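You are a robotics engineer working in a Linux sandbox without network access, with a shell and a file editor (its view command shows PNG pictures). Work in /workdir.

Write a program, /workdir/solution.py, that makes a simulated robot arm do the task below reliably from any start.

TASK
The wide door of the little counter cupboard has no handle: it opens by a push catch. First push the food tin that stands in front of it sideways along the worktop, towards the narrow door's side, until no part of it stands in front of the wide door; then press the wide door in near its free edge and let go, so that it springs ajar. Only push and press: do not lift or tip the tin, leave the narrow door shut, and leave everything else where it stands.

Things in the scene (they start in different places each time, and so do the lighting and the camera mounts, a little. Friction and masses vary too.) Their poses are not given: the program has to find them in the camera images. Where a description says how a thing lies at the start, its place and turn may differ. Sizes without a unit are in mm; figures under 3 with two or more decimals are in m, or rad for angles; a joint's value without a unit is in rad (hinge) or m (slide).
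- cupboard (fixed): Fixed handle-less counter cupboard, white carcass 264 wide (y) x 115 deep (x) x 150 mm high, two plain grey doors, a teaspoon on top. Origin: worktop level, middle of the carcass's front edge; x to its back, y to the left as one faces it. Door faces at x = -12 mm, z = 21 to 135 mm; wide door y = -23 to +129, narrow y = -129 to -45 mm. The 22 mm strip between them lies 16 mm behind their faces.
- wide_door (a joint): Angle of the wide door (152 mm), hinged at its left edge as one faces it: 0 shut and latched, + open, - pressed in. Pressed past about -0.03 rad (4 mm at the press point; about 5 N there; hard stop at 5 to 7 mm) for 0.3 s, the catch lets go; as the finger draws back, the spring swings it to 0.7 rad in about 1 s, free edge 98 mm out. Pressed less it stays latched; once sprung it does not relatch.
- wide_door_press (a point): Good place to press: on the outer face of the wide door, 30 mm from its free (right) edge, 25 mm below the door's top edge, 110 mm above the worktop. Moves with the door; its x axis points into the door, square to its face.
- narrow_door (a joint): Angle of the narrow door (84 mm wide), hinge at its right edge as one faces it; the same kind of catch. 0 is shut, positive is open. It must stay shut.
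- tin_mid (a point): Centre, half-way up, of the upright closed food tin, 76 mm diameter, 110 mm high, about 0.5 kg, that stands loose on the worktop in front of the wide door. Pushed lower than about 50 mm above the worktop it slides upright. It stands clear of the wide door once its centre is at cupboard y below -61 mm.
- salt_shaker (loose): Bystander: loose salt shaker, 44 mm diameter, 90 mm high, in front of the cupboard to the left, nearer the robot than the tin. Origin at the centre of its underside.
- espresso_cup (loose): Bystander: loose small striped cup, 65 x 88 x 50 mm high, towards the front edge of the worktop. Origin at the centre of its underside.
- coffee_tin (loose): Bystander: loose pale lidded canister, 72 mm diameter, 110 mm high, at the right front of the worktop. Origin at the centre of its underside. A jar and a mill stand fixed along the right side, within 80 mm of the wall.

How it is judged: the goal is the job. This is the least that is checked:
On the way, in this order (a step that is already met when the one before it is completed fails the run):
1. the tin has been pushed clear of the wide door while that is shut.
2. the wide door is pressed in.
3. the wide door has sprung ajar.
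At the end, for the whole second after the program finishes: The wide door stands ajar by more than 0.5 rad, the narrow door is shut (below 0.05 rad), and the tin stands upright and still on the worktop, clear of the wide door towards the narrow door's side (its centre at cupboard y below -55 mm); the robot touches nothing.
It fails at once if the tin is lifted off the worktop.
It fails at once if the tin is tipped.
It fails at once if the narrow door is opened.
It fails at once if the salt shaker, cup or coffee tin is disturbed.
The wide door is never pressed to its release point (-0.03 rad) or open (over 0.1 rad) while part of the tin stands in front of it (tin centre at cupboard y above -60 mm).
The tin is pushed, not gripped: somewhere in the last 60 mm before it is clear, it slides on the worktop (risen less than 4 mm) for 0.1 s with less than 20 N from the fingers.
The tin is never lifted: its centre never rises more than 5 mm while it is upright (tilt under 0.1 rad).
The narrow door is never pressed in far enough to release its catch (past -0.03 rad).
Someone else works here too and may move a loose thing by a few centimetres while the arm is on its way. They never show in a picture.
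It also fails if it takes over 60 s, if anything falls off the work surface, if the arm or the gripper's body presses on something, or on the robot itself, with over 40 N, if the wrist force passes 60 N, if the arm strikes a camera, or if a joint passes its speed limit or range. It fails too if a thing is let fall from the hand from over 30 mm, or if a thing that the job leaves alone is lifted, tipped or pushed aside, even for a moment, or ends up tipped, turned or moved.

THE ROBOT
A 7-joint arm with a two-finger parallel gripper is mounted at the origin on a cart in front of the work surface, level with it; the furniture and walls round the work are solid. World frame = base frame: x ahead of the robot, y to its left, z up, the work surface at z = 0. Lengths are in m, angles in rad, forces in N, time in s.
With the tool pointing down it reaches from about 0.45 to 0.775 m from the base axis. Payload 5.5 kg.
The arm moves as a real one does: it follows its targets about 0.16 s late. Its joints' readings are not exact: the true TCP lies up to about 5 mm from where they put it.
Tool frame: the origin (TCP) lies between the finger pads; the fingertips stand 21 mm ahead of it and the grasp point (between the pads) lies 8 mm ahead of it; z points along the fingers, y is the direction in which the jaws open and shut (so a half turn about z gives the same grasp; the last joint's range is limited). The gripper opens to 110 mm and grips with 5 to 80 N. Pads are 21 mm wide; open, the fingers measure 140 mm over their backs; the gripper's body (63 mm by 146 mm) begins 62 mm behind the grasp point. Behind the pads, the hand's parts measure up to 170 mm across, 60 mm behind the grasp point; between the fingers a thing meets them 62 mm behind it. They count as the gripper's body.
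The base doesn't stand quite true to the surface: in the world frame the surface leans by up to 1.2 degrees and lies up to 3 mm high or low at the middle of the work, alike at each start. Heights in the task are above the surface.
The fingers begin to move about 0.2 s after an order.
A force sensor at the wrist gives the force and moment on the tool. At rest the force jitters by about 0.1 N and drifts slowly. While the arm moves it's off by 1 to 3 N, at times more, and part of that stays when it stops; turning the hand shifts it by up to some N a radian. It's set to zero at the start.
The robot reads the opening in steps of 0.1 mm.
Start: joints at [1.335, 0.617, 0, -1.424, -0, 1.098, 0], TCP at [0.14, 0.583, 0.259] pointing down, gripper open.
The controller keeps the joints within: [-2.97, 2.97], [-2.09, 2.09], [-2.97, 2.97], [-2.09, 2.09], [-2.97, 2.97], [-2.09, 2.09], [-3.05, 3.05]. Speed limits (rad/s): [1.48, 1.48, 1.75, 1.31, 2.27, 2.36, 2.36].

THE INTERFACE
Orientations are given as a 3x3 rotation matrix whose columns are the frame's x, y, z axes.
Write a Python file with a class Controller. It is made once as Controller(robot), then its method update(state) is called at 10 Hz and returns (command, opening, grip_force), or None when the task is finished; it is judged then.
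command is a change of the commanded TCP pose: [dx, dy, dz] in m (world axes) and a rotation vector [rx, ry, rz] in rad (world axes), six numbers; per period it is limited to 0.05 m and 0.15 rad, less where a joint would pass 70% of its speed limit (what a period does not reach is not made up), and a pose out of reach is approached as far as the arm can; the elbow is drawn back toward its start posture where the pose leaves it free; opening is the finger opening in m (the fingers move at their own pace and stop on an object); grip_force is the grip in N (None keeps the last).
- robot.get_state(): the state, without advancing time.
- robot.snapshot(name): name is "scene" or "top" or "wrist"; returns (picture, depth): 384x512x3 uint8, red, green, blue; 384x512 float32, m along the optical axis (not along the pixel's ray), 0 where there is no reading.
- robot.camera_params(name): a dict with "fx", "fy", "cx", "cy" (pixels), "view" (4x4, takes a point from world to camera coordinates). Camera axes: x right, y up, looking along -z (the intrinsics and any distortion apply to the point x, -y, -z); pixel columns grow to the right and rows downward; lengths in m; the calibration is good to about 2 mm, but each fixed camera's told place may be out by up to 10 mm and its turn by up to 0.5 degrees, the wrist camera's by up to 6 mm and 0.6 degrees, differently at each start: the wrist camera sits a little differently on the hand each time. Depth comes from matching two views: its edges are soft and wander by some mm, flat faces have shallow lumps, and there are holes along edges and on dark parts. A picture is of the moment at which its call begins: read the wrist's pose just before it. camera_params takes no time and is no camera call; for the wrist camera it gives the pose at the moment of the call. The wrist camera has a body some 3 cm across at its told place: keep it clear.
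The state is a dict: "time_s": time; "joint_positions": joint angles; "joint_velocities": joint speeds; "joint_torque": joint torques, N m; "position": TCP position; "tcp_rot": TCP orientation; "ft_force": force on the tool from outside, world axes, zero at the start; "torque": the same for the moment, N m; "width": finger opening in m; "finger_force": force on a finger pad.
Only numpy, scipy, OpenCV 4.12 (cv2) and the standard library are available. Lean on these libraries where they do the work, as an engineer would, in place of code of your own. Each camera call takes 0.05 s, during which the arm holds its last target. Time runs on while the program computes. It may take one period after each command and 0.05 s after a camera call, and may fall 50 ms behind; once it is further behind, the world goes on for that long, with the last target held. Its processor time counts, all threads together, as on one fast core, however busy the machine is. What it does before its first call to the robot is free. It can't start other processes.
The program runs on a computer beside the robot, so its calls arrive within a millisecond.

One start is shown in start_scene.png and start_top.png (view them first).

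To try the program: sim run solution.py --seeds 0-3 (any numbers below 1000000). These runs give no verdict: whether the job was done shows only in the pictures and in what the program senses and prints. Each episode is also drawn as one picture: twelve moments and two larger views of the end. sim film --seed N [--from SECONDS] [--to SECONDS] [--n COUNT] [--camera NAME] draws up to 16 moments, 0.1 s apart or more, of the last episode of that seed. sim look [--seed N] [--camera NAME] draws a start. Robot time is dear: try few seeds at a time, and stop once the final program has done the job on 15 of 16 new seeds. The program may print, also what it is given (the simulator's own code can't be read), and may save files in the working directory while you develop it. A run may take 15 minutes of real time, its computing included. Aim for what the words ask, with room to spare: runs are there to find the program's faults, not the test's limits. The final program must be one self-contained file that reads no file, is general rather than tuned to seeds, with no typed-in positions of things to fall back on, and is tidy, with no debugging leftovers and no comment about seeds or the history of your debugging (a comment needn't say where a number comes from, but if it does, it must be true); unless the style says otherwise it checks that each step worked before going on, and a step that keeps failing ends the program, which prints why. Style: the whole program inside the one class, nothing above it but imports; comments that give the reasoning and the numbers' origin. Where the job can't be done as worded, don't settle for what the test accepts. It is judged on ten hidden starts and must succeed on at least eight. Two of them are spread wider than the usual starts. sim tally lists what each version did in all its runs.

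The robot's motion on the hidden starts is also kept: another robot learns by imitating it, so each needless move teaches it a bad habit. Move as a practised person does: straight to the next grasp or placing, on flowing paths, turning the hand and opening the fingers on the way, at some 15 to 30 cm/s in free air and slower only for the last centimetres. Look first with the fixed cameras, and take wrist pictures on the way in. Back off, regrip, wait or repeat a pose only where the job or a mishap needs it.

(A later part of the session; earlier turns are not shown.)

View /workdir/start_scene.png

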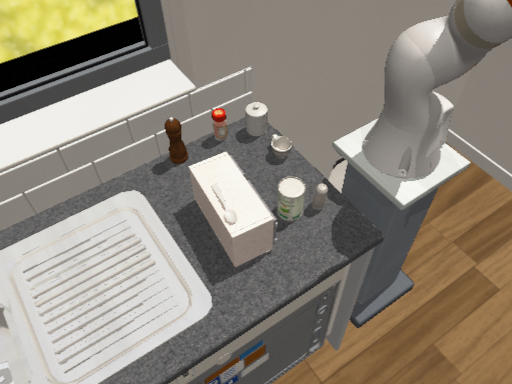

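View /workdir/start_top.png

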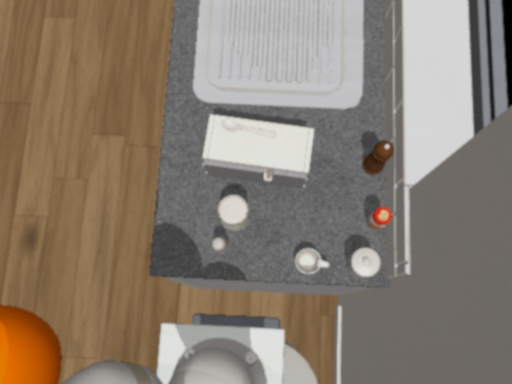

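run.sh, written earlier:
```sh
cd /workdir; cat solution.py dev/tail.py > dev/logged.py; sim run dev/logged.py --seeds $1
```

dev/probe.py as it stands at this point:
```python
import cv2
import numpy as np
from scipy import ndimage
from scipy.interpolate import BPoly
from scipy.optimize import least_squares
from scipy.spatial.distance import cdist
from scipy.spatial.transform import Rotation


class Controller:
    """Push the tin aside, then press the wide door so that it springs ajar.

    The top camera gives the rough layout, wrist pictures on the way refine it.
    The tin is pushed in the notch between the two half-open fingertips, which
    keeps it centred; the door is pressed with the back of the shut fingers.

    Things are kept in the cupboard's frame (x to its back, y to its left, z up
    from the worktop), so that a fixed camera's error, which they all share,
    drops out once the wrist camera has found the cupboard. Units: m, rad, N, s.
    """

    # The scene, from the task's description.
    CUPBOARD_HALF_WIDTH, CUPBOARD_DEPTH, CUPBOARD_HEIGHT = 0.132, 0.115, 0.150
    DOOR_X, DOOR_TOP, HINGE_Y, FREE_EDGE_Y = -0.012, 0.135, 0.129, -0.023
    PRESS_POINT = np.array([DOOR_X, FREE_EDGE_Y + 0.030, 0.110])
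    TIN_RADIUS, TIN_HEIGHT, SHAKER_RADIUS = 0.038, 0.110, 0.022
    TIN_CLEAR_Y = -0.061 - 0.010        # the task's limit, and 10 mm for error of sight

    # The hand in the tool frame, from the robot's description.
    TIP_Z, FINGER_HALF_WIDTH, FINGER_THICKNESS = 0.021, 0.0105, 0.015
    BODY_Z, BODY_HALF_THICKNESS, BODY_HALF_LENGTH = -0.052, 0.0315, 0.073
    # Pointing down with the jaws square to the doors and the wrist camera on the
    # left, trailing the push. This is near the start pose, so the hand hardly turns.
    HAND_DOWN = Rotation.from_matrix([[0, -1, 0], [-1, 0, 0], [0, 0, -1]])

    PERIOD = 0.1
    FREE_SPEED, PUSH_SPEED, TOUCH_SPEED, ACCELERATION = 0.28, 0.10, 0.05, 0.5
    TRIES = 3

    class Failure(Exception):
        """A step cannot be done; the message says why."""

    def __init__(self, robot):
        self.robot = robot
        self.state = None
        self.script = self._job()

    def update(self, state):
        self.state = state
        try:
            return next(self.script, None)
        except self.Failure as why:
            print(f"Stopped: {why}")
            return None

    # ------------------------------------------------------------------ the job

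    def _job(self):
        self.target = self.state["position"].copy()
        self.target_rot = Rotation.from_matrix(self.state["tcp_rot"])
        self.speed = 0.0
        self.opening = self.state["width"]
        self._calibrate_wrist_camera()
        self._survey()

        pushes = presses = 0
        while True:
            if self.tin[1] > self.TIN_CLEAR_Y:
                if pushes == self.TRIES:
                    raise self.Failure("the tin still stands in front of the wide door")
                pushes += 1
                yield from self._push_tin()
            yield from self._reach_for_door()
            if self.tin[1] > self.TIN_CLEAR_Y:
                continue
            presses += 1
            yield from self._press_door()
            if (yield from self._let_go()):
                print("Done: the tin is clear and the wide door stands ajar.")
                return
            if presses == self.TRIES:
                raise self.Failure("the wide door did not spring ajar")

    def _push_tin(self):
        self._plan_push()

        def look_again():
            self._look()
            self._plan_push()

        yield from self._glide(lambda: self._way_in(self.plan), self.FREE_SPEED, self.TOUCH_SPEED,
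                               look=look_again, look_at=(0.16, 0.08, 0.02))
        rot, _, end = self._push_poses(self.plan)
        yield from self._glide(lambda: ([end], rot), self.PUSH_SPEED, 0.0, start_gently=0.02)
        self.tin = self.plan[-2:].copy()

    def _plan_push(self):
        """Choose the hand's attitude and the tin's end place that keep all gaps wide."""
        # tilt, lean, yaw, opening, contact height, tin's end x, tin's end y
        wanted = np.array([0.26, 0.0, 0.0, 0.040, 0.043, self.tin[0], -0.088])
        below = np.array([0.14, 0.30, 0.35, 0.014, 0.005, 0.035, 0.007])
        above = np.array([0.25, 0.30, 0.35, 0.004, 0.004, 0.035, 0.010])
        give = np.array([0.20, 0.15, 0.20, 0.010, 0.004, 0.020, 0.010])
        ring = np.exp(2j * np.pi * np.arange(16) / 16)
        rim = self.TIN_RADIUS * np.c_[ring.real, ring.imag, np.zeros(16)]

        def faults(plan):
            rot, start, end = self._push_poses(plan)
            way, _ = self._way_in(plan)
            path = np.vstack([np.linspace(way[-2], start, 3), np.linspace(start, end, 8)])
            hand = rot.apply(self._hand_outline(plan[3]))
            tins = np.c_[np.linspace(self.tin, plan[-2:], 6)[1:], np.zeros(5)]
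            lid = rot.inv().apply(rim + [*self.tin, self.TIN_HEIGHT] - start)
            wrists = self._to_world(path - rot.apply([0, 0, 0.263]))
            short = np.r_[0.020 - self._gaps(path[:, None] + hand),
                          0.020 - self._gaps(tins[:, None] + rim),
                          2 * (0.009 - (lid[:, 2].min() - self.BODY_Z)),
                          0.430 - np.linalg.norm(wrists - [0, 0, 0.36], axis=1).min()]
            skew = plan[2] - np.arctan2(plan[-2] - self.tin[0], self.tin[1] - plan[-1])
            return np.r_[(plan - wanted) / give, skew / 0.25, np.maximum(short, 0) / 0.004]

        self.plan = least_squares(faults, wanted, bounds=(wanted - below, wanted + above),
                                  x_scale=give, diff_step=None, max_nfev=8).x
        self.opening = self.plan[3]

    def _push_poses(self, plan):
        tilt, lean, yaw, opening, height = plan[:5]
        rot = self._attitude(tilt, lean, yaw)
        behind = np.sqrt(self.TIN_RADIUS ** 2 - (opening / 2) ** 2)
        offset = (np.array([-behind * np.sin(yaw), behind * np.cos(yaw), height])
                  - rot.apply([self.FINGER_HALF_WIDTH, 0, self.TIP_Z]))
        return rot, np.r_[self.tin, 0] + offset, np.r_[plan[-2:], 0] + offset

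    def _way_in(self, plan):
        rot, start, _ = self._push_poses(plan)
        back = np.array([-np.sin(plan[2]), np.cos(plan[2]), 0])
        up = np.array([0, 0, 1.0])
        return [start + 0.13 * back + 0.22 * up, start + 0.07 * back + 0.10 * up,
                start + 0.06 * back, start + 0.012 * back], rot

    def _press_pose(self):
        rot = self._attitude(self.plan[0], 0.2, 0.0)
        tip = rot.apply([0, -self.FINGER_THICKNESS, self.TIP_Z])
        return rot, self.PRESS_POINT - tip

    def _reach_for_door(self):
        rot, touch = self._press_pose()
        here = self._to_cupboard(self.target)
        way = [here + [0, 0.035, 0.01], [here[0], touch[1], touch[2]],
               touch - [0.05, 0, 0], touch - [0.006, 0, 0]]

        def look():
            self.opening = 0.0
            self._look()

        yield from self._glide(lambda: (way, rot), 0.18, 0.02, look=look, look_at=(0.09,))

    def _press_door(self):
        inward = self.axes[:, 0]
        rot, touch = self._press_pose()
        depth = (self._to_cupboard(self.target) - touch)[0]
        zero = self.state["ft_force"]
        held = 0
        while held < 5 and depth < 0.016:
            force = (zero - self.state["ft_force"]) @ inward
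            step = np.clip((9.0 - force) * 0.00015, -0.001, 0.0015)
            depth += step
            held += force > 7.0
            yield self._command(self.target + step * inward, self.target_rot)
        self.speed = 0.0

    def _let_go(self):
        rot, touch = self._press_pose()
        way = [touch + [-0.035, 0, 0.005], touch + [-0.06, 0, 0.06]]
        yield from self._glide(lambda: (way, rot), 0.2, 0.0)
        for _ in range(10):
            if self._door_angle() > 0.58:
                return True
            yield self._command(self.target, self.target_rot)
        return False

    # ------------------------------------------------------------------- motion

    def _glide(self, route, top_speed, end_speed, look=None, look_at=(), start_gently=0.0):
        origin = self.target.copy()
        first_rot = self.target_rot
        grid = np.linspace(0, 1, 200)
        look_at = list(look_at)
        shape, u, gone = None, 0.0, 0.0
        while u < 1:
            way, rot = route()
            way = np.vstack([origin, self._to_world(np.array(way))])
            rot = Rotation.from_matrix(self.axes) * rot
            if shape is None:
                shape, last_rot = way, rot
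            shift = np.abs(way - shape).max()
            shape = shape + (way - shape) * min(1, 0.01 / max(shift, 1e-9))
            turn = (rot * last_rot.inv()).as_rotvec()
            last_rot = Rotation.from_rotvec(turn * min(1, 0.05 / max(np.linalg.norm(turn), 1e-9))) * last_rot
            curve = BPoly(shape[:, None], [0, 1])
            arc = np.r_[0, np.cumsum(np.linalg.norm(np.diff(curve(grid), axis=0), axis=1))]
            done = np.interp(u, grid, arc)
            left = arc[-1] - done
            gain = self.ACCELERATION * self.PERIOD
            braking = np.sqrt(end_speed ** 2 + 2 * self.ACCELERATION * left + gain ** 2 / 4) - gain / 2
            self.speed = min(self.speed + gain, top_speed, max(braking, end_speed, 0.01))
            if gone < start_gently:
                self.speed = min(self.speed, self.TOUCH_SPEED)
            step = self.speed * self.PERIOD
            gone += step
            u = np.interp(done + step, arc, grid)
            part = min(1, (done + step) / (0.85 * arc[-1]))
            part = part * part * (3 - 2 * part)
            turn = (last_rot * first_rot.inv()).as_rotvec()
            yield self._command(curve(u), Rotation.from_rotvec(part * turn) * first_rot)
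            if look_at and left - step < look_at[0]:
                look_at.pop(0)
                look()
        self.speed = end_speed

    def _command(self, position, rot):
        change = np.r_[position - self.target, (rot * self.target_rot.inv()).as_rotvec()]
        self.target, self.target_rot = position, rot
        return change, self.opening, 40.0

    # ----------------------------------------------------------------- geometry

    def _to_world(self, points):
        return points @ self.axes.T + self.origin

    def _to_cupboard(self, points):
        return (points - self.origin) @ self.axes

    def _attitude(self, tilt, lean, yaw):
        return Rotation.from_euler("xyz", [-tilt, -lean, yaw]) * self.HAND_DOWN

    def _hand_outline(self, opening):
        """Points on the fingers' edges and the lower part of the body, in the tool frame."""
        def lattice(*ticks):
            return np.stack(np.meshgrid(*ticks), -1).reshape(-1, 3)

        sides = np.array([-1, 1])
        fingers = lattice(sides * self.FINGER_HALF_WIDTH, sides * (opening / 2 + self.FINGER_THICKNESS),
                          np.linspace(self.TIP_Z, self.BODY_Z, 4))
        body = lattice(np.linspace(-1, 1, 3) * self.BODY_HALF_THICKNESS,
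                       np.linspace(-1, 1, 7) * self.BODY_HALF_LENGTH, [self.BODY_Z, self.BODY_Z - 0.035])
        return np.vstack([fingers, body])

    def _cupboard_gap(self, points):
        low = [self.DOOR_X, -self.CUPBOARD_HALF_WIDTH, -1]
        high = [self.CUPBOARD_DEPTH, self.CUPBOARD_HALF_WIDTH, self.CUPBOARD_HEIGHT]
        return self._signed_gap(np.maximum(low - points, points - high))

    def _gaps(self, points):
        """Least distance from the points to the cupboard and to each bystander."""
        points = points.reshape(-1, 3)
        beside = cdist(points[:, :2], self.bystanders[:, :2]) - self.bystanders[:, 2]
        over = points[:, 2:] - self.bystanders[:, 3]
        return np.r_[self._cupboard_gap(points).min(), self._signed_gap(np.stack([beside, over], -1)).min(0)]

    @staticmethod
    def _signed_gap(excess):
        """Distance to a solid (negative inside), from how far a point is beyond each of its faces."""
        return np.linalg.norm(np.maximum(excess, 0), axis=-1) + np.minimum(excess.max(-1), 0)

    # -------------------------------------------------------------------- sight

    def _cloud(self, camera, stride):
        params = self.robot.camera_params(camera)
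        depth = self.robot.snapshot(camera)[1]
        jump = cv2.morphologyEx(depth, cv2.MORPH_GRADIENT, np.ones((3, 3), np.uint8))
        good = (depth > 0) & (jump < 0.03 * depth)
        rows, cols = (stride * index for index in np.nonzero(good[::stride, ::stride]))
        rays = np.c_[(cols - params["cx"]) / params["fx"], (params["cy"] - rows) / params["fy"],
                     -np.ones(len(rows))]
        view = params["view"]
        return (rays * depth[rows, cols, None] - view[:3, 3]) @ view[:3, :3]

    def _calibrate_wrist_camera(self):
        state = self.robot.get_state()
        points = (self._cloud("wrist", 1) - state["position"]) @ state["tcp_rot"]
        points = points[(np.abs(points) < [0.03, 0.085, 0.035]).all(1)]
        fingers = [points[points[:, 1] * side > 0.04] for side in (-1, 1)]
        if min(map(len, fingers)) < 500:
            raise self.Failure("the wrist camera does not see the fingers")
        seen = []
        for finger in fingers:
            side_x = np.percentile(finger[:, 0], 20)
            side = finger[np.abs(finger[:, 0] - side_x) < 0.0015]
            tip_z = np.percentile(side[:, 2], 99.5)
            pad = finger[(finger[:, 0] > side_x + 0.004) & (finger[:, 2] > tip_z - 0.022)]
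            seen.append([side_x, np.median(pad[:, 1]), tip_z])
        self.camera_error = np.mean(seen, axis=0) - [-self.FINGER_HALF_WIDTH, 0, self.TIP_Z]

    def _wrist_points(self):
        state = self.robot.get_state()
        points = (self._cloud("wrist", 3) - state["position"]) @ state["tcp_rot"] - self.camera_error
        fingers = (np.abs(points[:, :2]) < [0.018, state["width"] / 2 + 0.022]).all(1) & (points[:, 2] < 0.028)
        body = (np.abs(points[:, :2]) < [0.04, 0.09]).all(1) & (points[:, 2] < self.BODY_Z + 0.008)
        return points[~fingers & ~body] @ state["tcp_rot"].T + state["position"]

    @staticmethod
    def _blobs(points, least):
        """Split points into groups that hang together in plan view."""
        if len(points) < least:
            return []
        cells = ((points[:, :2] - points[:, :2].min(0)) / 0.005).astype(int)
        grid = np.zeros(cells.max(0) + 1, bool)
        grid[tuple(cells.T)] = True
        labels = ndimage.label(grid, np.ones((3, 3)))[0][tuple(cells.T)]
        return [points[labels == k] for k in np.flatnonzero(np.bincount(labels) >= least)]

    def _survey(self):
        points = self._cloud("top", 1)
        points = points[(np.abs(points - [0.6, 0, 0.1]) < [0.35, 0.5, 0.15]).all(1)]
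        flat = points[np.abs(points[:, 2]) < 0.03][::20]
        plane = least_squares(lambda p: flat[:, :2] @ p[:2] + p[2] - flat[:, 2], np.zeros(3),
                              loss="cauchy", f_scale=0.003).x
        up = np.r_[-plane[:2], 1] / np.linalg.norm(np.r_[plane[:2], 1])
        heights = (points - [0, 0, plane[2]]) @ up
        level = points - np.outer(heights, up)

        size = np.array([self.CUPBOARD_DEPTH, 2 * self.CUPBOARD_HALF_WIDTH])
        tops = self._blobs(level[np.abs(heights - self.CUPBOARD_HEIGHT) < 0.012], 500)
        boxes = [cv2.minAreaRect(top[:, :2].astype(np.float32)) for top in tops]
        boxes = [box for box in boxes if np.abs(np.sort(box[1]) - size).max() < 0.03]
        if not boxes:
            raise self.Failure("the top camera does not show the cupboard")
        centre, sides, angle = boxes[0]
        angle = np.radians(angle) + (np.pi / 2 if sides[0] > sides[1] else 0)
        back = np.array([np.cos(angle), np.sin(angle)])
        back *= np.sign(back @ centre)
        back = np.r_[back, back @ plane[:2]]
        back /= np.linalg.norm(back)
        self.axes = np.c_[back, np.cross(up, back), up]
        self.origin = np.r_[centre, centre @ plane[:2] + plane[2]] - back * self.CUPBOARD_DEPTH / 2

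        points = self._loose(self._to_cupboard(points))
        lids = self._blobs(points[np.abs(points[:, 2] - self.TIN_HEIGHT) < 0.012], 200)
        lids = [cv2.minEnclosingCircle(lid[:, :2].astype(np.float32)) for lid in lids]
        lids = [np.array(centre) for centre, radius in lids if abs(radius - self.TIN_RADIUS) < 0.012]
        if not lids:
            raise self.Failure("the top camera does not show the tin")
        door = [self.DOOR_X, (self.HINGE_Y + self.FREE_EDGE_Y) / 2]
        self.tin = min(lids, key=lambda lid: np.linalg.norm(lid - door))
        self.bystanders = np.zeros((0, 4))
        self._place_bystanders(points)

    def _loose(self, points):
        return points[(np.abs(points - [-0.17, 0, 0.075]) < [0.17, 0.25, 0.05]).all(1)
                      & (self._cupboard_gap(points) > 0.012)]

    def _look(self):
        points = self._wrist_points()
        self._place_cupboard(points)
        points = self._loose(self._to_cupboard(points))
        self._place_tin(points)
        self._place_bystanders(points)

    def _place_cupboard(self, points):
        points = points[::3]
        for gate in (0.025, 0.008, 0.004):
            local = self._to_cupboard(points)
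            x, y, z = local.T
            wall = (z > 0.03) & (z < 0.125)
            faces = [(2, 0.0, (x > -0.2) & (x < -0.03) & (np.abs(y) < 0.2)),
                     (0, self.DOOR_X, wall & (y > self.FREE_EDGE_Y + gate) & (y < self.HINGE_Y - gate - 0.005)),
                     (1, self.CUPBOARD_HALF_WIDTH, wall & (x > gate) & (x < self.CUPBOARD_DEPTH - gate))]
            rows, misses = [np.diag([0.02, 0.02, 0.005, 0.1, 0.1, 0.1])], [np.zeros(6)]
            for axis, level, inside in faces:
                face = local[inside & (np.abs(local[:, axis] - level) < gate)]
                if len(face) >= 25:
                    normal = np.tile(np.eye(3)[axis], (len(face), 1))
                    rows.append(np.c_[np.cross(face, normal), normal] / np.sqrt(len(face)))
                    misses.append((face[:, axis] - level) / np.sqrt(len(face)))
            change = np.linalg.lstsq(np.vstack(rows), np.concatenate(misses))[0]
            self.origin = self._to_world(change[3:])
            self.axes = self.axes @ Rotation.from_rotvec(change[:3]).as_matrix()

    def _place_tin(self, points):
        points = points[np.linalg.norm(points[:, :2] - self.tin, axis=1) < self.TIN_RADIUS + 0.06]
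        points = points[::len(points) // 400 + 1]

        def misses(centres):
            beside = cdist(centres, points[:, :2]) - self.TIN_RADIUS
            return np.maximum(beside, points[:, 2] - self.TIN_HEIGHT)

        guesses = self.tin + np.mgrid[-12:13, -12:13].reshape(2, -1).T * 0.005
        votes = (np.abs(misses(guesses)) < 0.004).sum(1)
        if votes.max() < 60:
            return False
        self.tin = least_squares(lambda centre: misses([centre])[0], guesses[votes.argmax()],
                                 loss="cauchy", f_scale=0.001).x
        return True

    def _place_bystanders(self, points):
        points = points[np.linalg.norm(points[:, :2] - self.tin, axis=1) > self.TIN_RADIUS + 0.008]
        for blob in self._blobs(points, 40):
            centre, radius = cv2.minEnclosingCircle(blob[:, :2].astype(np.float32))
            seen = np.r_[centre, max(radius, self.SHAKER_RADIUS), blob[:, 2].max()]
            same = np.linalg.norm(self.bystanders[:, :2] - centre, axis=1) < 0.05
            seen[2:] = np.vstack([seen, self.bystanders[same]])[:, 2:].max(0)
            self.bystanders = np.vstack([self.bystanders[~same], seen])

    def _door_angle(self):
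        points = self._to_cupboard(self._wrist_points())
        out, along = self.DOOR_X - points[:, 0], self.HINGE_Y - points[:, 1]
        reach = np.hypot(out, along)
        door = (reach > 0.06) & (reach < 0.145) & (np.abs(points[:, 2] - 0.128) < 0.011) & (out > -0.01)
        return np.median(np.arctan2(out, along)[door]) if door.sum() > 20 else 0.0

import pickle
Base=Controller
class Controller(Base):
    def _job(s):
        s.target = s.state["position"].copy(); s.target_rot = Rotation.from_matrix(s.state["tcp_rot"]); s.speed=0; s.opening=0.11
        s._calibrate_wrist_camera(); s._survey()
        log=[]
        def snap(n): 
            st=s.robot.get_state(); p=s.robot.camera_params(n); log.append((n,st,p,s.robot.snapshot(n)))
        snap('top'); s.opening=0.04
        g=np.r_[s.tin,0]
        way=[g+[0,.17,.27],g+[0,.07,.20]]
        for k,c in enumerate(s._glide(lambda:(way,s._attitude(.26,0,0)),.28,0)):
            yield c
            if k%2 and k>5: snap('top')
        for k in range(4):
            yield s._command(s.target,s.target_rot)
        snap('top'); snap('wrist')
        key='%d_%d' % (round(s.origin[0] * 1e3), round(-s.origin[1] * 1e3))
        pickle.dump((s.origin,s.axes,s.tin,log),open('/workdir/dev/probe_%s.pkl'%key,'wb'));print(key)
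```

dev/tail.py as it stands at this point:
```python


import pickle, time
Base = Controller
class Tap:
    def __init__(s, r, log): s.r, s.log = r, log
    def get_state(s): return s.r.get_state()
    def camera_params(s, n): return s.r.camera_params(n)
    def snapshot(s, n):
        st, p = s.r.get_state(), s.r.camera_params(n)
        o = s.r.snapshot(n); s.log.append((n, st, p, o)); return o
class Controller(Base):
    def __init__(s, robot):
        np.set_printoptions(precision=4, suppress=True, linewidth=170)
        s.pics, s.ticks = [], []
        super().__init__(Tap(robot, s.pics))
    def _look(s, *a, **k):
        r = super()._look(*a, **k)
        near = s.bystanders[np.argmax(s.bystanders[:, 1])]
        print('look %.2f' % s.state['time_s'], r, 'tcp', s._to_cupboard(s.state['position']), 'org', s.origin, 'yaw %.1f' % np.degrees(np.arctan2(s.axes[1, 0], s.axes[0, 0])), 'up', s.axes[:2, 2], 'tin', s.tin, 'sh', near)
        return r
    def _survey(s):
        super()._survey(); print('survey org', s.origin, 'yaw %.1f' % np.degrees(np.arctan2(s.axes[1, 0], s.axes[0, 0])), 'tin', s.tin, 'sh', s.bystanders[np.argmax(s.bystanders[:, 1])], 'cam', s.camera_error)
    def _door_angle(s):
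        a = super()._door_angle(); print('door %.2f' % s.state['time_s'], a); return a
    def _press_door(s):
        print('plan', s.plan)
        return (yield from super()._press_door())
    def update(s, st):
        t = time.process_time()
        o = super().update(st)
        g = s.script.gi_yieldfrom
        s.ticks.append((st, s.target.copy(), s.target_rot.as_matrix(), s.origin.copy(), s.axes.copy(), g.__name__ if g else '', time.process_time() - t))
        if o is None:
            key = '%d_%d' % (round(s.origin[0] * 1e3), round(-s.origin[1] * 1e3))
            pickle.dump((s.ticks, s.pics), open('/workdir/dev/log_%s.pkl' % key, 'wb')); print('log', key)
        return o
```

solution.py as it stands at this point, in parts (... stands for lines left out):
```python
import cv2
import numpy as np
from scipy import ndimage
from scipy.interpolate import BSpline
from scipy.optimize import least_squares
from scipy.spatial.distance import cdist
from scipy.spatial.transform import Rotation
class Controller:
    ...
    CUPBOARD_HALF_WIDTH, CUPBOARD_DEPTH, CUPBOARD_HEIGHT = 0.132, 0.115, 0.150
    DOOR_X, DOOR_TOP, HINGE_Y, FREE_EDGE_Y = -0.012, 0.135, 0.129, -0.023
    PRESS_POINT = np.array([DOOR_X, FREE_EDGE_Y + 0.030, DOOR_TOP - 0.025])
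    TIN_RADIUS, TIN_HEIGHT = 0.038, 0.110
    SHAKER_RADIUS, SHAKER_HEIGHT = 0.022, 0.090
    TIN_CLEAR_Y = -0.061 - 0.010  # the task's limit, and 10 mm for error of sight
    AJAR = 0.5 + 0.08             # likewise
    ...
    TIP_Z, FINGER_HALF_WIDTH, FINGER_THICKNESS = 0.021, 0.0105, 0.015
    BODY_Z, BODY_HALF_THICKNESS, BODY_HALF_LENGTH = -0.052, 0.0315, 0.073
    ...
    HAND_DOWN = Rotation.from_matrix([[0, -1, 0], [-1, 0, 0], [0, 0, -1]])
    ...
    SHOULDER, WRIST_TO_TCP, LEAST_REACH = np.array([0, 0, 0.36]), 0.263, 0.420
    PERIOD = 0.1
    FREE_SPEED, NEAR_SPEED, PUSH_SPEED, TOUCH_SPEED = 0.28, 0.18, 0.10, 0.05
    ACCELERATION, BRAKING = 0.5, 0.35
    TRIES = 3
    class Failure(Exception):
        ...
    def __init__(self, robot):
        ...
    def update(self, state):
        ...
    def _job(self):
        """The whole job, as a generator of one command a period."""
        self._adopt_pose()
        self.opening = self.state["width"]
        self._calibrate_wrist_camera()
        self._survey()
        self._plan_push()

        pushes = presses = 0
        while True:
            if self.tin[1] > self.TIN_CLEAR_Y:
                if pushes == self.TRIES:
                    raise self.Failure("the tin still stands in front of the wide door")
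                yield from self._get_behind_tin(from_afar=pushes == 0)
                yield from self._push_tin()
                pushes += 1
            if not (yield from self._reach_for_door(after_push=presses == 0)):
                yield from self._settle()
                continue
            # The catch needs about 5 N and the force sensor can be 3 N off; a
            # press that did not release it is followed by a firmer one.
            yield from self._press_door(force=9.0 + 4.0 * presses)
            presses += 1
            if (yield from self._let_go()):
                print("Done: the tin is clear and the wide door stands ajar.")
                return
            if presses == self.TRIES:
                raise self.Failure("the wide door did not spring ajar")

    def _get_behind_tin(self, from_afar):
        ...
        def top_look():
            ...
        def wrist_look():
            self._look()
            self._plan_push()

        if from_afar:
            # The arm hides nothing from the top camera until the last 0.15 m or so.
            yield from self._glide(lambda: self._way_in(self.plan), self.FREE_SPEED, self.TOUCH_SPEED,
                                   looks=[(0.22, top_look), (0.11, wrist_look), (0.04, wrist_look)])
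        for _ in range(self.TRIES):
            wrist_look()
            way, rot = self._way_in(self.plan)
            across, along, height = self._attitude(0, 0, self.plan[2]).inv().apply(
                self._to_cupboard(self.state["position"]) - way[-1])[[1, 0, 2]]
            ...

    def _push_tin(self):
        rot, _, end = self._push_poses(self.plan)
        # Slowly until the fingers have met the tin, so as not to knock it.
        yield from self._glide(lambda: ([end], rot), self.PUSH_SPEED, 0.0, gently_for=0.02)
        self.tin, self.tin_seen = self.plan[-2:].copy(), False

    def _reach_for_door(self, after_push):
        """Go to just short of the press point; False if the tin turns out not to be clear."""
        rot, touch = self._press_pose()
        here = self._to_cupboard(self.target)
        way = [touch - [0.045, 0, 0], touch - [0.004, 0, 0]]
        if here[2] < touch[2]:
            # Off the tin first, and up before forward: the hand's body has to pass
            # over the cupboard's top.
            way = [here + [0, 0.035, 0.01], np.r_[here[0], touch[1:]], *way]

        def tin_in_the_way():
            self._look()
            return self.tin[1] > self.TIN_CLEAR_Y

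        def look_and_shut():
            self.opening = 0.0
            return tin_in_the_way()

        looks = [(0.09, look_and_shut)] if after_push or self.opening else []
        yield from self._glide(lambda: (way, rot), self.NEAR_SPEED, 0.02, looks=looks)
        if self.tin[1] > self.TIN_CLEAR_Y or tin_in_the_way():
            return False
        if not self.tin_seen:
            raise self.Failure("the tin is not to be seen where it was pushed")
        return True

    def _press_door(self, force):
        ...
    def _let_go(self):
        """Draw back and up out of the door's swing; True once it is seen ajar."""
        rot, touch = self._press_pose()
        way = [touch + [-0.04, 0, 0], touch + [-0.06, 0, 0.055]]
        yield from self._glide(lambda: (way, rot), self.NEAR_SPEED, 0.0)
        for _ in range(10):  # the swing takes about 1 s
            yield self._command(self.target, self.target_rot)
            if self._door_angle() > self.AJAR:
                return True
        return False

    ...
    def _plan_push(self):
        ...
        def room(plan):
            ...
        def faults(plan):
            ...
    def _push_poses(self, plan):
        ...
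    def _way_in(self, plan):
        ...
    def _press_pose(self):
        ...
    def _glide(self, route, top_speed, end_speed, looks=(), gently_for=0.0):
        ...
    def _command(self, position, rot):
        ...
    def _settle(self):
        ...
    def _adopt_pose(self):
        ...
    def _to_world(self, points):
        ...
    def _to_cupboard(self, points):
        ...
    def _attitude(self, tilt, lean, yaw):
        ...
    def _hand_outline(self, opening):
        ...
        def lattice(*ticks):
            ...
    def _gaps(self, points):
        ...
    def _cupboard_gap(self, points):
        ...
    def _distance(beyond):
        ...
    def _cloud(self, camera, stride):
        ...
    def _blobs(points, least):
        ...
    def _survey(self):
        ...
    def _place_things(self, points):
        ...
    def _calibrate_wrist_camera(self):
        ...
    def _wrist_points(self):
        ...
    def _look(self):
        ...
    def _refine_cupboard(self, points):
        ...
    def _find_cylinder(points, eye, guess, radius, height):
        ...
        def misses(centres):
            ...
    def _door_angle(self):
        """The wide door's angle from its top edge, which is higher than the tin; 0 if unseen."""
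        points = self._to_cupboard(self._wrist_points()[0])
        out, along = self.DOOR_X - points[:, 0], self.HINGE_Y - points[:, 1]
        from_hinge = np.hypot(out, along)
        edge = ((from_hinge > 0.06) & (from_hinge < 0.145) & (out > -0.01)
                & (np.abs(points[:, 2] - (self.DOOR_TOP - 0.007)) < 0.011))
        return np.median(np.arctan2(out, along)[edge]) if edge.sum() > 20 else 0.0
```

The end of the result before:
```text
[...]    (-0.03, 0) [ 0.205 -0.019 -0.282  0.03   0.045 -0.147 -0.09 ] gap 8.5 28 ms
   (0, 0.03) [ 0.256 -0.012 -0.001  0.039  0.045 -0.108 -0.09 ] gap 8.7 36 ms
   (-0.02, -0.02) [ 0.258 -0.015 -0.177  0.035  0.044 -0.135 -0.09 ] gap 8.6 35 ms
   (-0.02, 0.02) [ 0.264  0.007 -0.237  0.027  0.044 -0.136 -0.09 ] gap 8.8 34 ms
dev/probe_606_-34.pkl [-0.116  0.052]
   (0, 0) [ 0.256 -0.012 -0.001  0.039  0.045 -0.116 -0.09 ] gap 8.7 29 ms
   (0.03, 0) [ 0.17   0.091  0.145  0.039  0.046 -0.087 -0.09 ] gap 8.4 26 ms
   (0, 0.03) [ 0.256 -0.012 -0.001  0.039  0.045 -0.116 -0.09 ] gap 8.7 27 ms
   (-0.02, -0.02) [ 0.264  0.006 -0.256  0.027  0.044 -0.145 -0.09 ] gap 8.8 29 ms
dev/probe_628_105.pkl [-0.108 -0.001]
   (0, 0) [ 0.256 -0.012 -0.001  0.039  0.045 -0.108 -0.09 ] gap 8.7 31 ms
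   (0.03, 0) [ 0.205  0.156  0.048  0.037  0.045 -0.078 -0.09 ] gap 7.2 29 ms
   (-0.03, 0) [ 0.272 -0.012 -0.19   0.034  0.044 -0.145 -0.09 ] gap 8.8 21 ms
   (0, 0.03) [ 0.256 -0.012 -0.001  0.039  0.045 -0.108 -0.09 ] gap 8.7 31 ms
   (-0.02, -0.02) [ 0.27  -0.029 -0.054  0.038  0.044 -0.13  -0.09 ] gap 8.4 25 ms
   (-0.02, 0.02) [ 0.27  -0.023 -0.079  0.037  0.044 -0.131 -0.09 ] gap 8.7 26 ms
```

```bash
cd /workdir; python3 - <<'E'
s=open('solution.py').read()
def rep(a,b):
    global s
    assert s.count(a)==1,a
    s=s.replace(a,b)
rep('''self._attitude(0, 0, self.plan[2]).inv().apply(
                self._to_cupboard(self.state["position"]) - way[-1])[[1, 0, 2]]''','''Rotation.from_euler("z", self.plan[2]).apply(
                self._to_cupboard(self.state["position"]) - way[-1], inverse=True)''')
rep("self._reach_for_door(after_push=presses == 0)","self._reach_for_door()")
rep("def _reach_for_door(self, after_push):","def _reach_for_door(self):")
rep('''        def tin_in_the_way():
            self._look()
            return self.tin[1] > self.TIN_CLEAR_Y

        def look_and_shut():
            self.opening = 0.0
            return tin_in_the_way()

        looks = [(0.09, look_and_shut)] if after_push or self.opening else []
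        yield from self._glide(lambda: (way, rot), self.NEAR_SPEED, 0.02, looks=looks)
''','''        def tin_in_the_way():
            self._look()
            self.opening = 0.0  # by now the fingers are off the tin and may shut
            return self.tin[1] > self.TIN_CLEAR_Y

        yield from self._glide(lambda: (way, rot), self.NEAR_SPEED, 0.02, looks=[(0.09, tin_in_the_way)])
''')
rep('''swing; True once it is seen ajar."""''','''swing; True if it is ajar, False if still shut."""''')
rep('''            if self._door_angle() > self.AJAR:
                return True
        return False
''','''            angle = self._door_angle()
            if angle > self.AJAR:
                return True
        if not angle < 0.1:
            raise self.Failure("the wide door is seen neither shut nor ajar")
        return False
''')
rep("; 0 if unseen.","; NaN if unseen.")
rep("if edge.sum() > 20 else 0.0","if edge.sum() > 20 else np.nan")
rep('''                yield from self._get_behind_tin(from_afar=pushes == 0)''','''                yield from self._get_behind_tin(from_afar=pushes == 0)''')
rep('''                                   looks=[(0.22, top_look), (0.11, wrist_look), (0.04, wrist_look)])
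''','''                                   looks=[(0.22, top_look), (0.11, wrist_look), (0.04, wrist_look)])
''')
open('solution.py','w').write(s)
t=open('dev/tail.py').read()
t=t.replace("s.state['time_s'], r,","s.state['time_s'], s.tin_seen,").replace("print('plan', s.plan)","print('plan', s.plan, s.least_gap)").replace("def _press_door(s):","def _press_door(s, force):").replace("super()._press_door()","super()._press_door(force)")
open('dev/tail.py','w').write(t)
E
sh dev/run.sh 11-14
```

```text
seed 11: ran (10.75 s)
  peaks (forces smoothed over 0.04 s; joint_speed as a share of its limit): {'wrist_N': 19.33, 'joint_speed': 0.3}
  printed:
    survey org [ 0.5601 -0.1225 -0.0035] yaw -16.3 tin [-0.1132  0.0479] sh [-0.1861  0.0651  0.022   0.09  ] cam [ 0.0048 -0.0017 -0.0015]
    look 2.85 True tcp [-0.129   0.1919  0.1731] org [ 0.5786 -0.1245 -0.0049] yaw -15.9 up [-0.0128 -0.013 ] tin [-0.1192  0.0488] sh [-0.1859  0.0638  0.022   0.09  ]
    look 3.20 True tcp [-0.117   0.1583  0.1016] org [ 0.5777 -0.1244 -0.0049] yaw -16.0 up [-0.0118 -0.0127] tin [-0.1192  0.0485] sh [-0.1859  0.0638  0.022   0.09  ]
    look 3.65 True tcp [-0.1153  0.1166  0.0629] org [ 0.5774 -0.1243 -0.0047] yaw -15.9 up [-0.0119 -0.0117] tin [-0.1196  0.049 ] sh [-0.1889  0.067   0.022   0.09  ]
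    look 6.10 True tcp [-0.1148 -0.0101  0.084 ] org [ 0.5771 -0.1242 -0.0052] yaw -15.9 up [-0.0124 -0.0133] tin [-0.1179 -0.0908] sh [-0.1899  0.0673  0.022   0.09  ]
    look 6.85 True tcp [-0.0427  0.0126  0.1281] org [ 0.5782 -0.1245 -0.0055] yaw -16.0 up [-0.0136 -0.013 ] tin [-0.1185 -0.091 ] sh [-0.1899  0.0673  0.022   0.09  ]
    plan [ 0.2673 -0.0159 -0.0309  0.0374  0.0447 -0.1186 -0.0901] 0.008727745887579998
    door 9.40 0.6563560374729199
    Done: the tin is clear and the wide door stands ajar.
    log 578_125
seed 12: ran (10.05 s)
  peaks (forces smoothed over 0.04 s; joint_speed as a share of its limit): {'wrist_N': 18.44, 'joint_speed': 0.3}
  printed:
    survey org [ 0.5971 -0.05   -0.0024] yaw -10.9 tin [-0.1095  0.0122] sh [-0.1855  0.0724  0.022   0.09  ] cam [-0.0018  0.0003 -0.0074]
    look 2.85 True tcp [-0.1147  0.1524  0.1587] org [ 0.6002 -0.0555 -0.0056] yaw -11.1 up [-0.0004 -0.0168] tin [-0.1159  0.0069] sh [-0.1891  0.0708  0.022   0.09  ]
    look 3.20 True tcp [-0.1153  0.1107  0.0918] org [ 0.6004 -0.0555 -0.0054] yaw -11.1 up [-0.0003 -0.0156] tin [-0.1155  0.0069] sh [-0.1893  0.0706  0.022   0.09  ]
    look 3.55 True tcp [-0.1155  0.0768  0.0648] org [ 0.6006 -0.0556 -0.0053] yaw -11.1 up [ 0.0001 -0.0153] tin [-0.1159  0.0069] sh [-0.1902  0.0707  0.022   0.09  ]
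    look 5.50 True tcp [-0.1142 -0.0107  0.0841] org [ 0.6008 -0.0556 -0.0055] yaw -11.1 up [-0.001  -0.0167] tin [-0.1165 -0.0891] sh [-0.1908  0.0734  0.022   0.09  ]
    look 6.25 True tcp [-0.0416  0.0125  0.1274] org [ 0.6013 -0.0557 -0.005 ] yaw -11.1 up [-0.0023 -0.0173] tin [-0.1171 -0.0886] sh [-0.1908  0.0734  0.022   0.09  ]
    plan [ 0.2557 -0.0123 -0.0009  0.0394  0.045  -0.1159 -0.09  ] 0.00873260795402956
    door 8.70 0.6509097030208899
    Done: the tin is clear and the wide door stands ajar.
    log 601_56
seed 13: ran (10.35 s)
  peaks (forces smoothed over 0.04 s; joint_speed as a share of its limit): {'wrist_N': 18.28, 'joint_speed': 0.3}
  printed:
    survey org [0.6065 0.0346 0.0068] yaw -8.7 tin [-0.1157  0.0524] sh [-0.188   0.0724  0.022   0.09  ] cam [ 0.0002 -0.0032 -0.0068]
    look 2.55 True tcp [-0.107   0.1941  0.1663] org [ 0.6039  0.0311 -0.0031] yaw -7.8 up [-0.0119 -0.0103] tin [-0.1201  0.0504] sh [-0.185   0.0751  0.022   0.09  ]
    look 2.90 True tcp [-0.1105  0.1542  0.0927] org [ 0.6026  0.0303 -0.0014] yaw -8.0 up [-0.0057  0.0045] tin [-0.12    0.0501] sh [-0.185   0.0751  0.022   0.09  ]
    look 3.25 True tcp [-0.1138  0.1214  0.0638] org [ 0.6022  0.0302 -0.0014] yaw -8.1 up [-0.0055  0.0027] tin [-0.1203  0.0501] sh [-0.1908  0.075   0.022   0.09  ]
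    look 5.70 True tcp [-0.1173 -0.0083  0.0852] org [ 0.6023  0.0302 -0.003 ] yaw -8.1 up [-0.0105 -0.0211] tin [-0.1199 -0.0888] sh [-0.192   0.0774  0.022   0.09  ]
    look 6.45 True tcp [-0.0434  0.0129  0.128 ] org [ 0.6034  0.03   -0.0034] yaw -8.0 up [-0.0115 -0.0219] tin [-0.121  -0.0883] sh [-0.192   0.0774  0.022   0.09  ]
    plan [ 0.2729 -0.0267 -0.0147  0.0386  0.0446 -0.1202 -0.09  ] 0.008629678337185878
    door 9.00 0.6635434903177294
    Done: the tin is clear and the wide door stands ajar.
    log 603_-30
seed 14: ran (10.35 s)
  peaks (forces smoothed over 0.04 s; joint_speed as a share of its limit): {'wrist_N': 19.49, 'joint_speed': 0.35}
  printed:
    survey org [ 0.5861 -0.0651 -0.0009] yaw 13.0 tin [-0.1059  0.0293] sh [-0.1959  0.0702  0.022   0.09  ] cam [ 0.0026 -0.0015 -0.0045]
    look 2.75 True tcp [-0.1131  0.1819  0.1706] org [ 0.593  -0.0733 -0.0052] yaw 12.5 up [-0.0018 -0.0169] tin [-0.1106  0.0262] sh [-0.1939  0.0724  0.022   0.09  ]
    look 3.10 True tcp [-0.1105  0.1359  0.1   ] org [ 0.5932 -0.0735 -0.0052] yaw 12.5 up [-0.0011 -0.0159] tin [-0.1109  0.0262] sh [-0.1967  0.0666  0.022   0.09  ]
    look 3.55 True tcp [-0.1107  0.0921  0.0639] org [ 0.5933 -0.0735 -0.005 ] yaw 12.5 up [-0.0014 -0.0159] tin [-0.1111  0.026 ] sh [-0.1971  0.0664  0.022   0.09  ]
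    look 5.70 True tcp [-0.1095 -0.0104  0.0841] org [ 0.5934 -0.0735 -0.0051] yaw 12.5 up [-0.0015 -0.0182] tin [-0.1116 -0.0885] sh [-0.1981  0.0682  0.022   0.09  ]
    look 6.45 True tcp [-0.0405  0.0122  0.1274] org [ 0.5939 -0.0734 -0.0046] yaw 12.5 up [-0.0023 -0.0181] tin [-0.1123 -0.0884] sh [-0.1981  0.0682  0.022   0.09  ]
    plan [ 0.2557 -0.0123 -0.0009  0.0394  0.045  -0.1111 -0.09  ] 0.008732606175780012
    door 9.00 0.6568548124540422
    Done: the tin is clear and the wide door stands ajar.
    log 594_73
seed 11 drawn, picture: /workdir/pics/film_19_11.png
seed 12 drawn, picture: /workdir/pics/film_19_12.png
seed 13 drawn, picture: /workdir/pics/film_19_13.png
seed 14 drawn, picture: /workdir/pics/film_19_14.png
4 run
```

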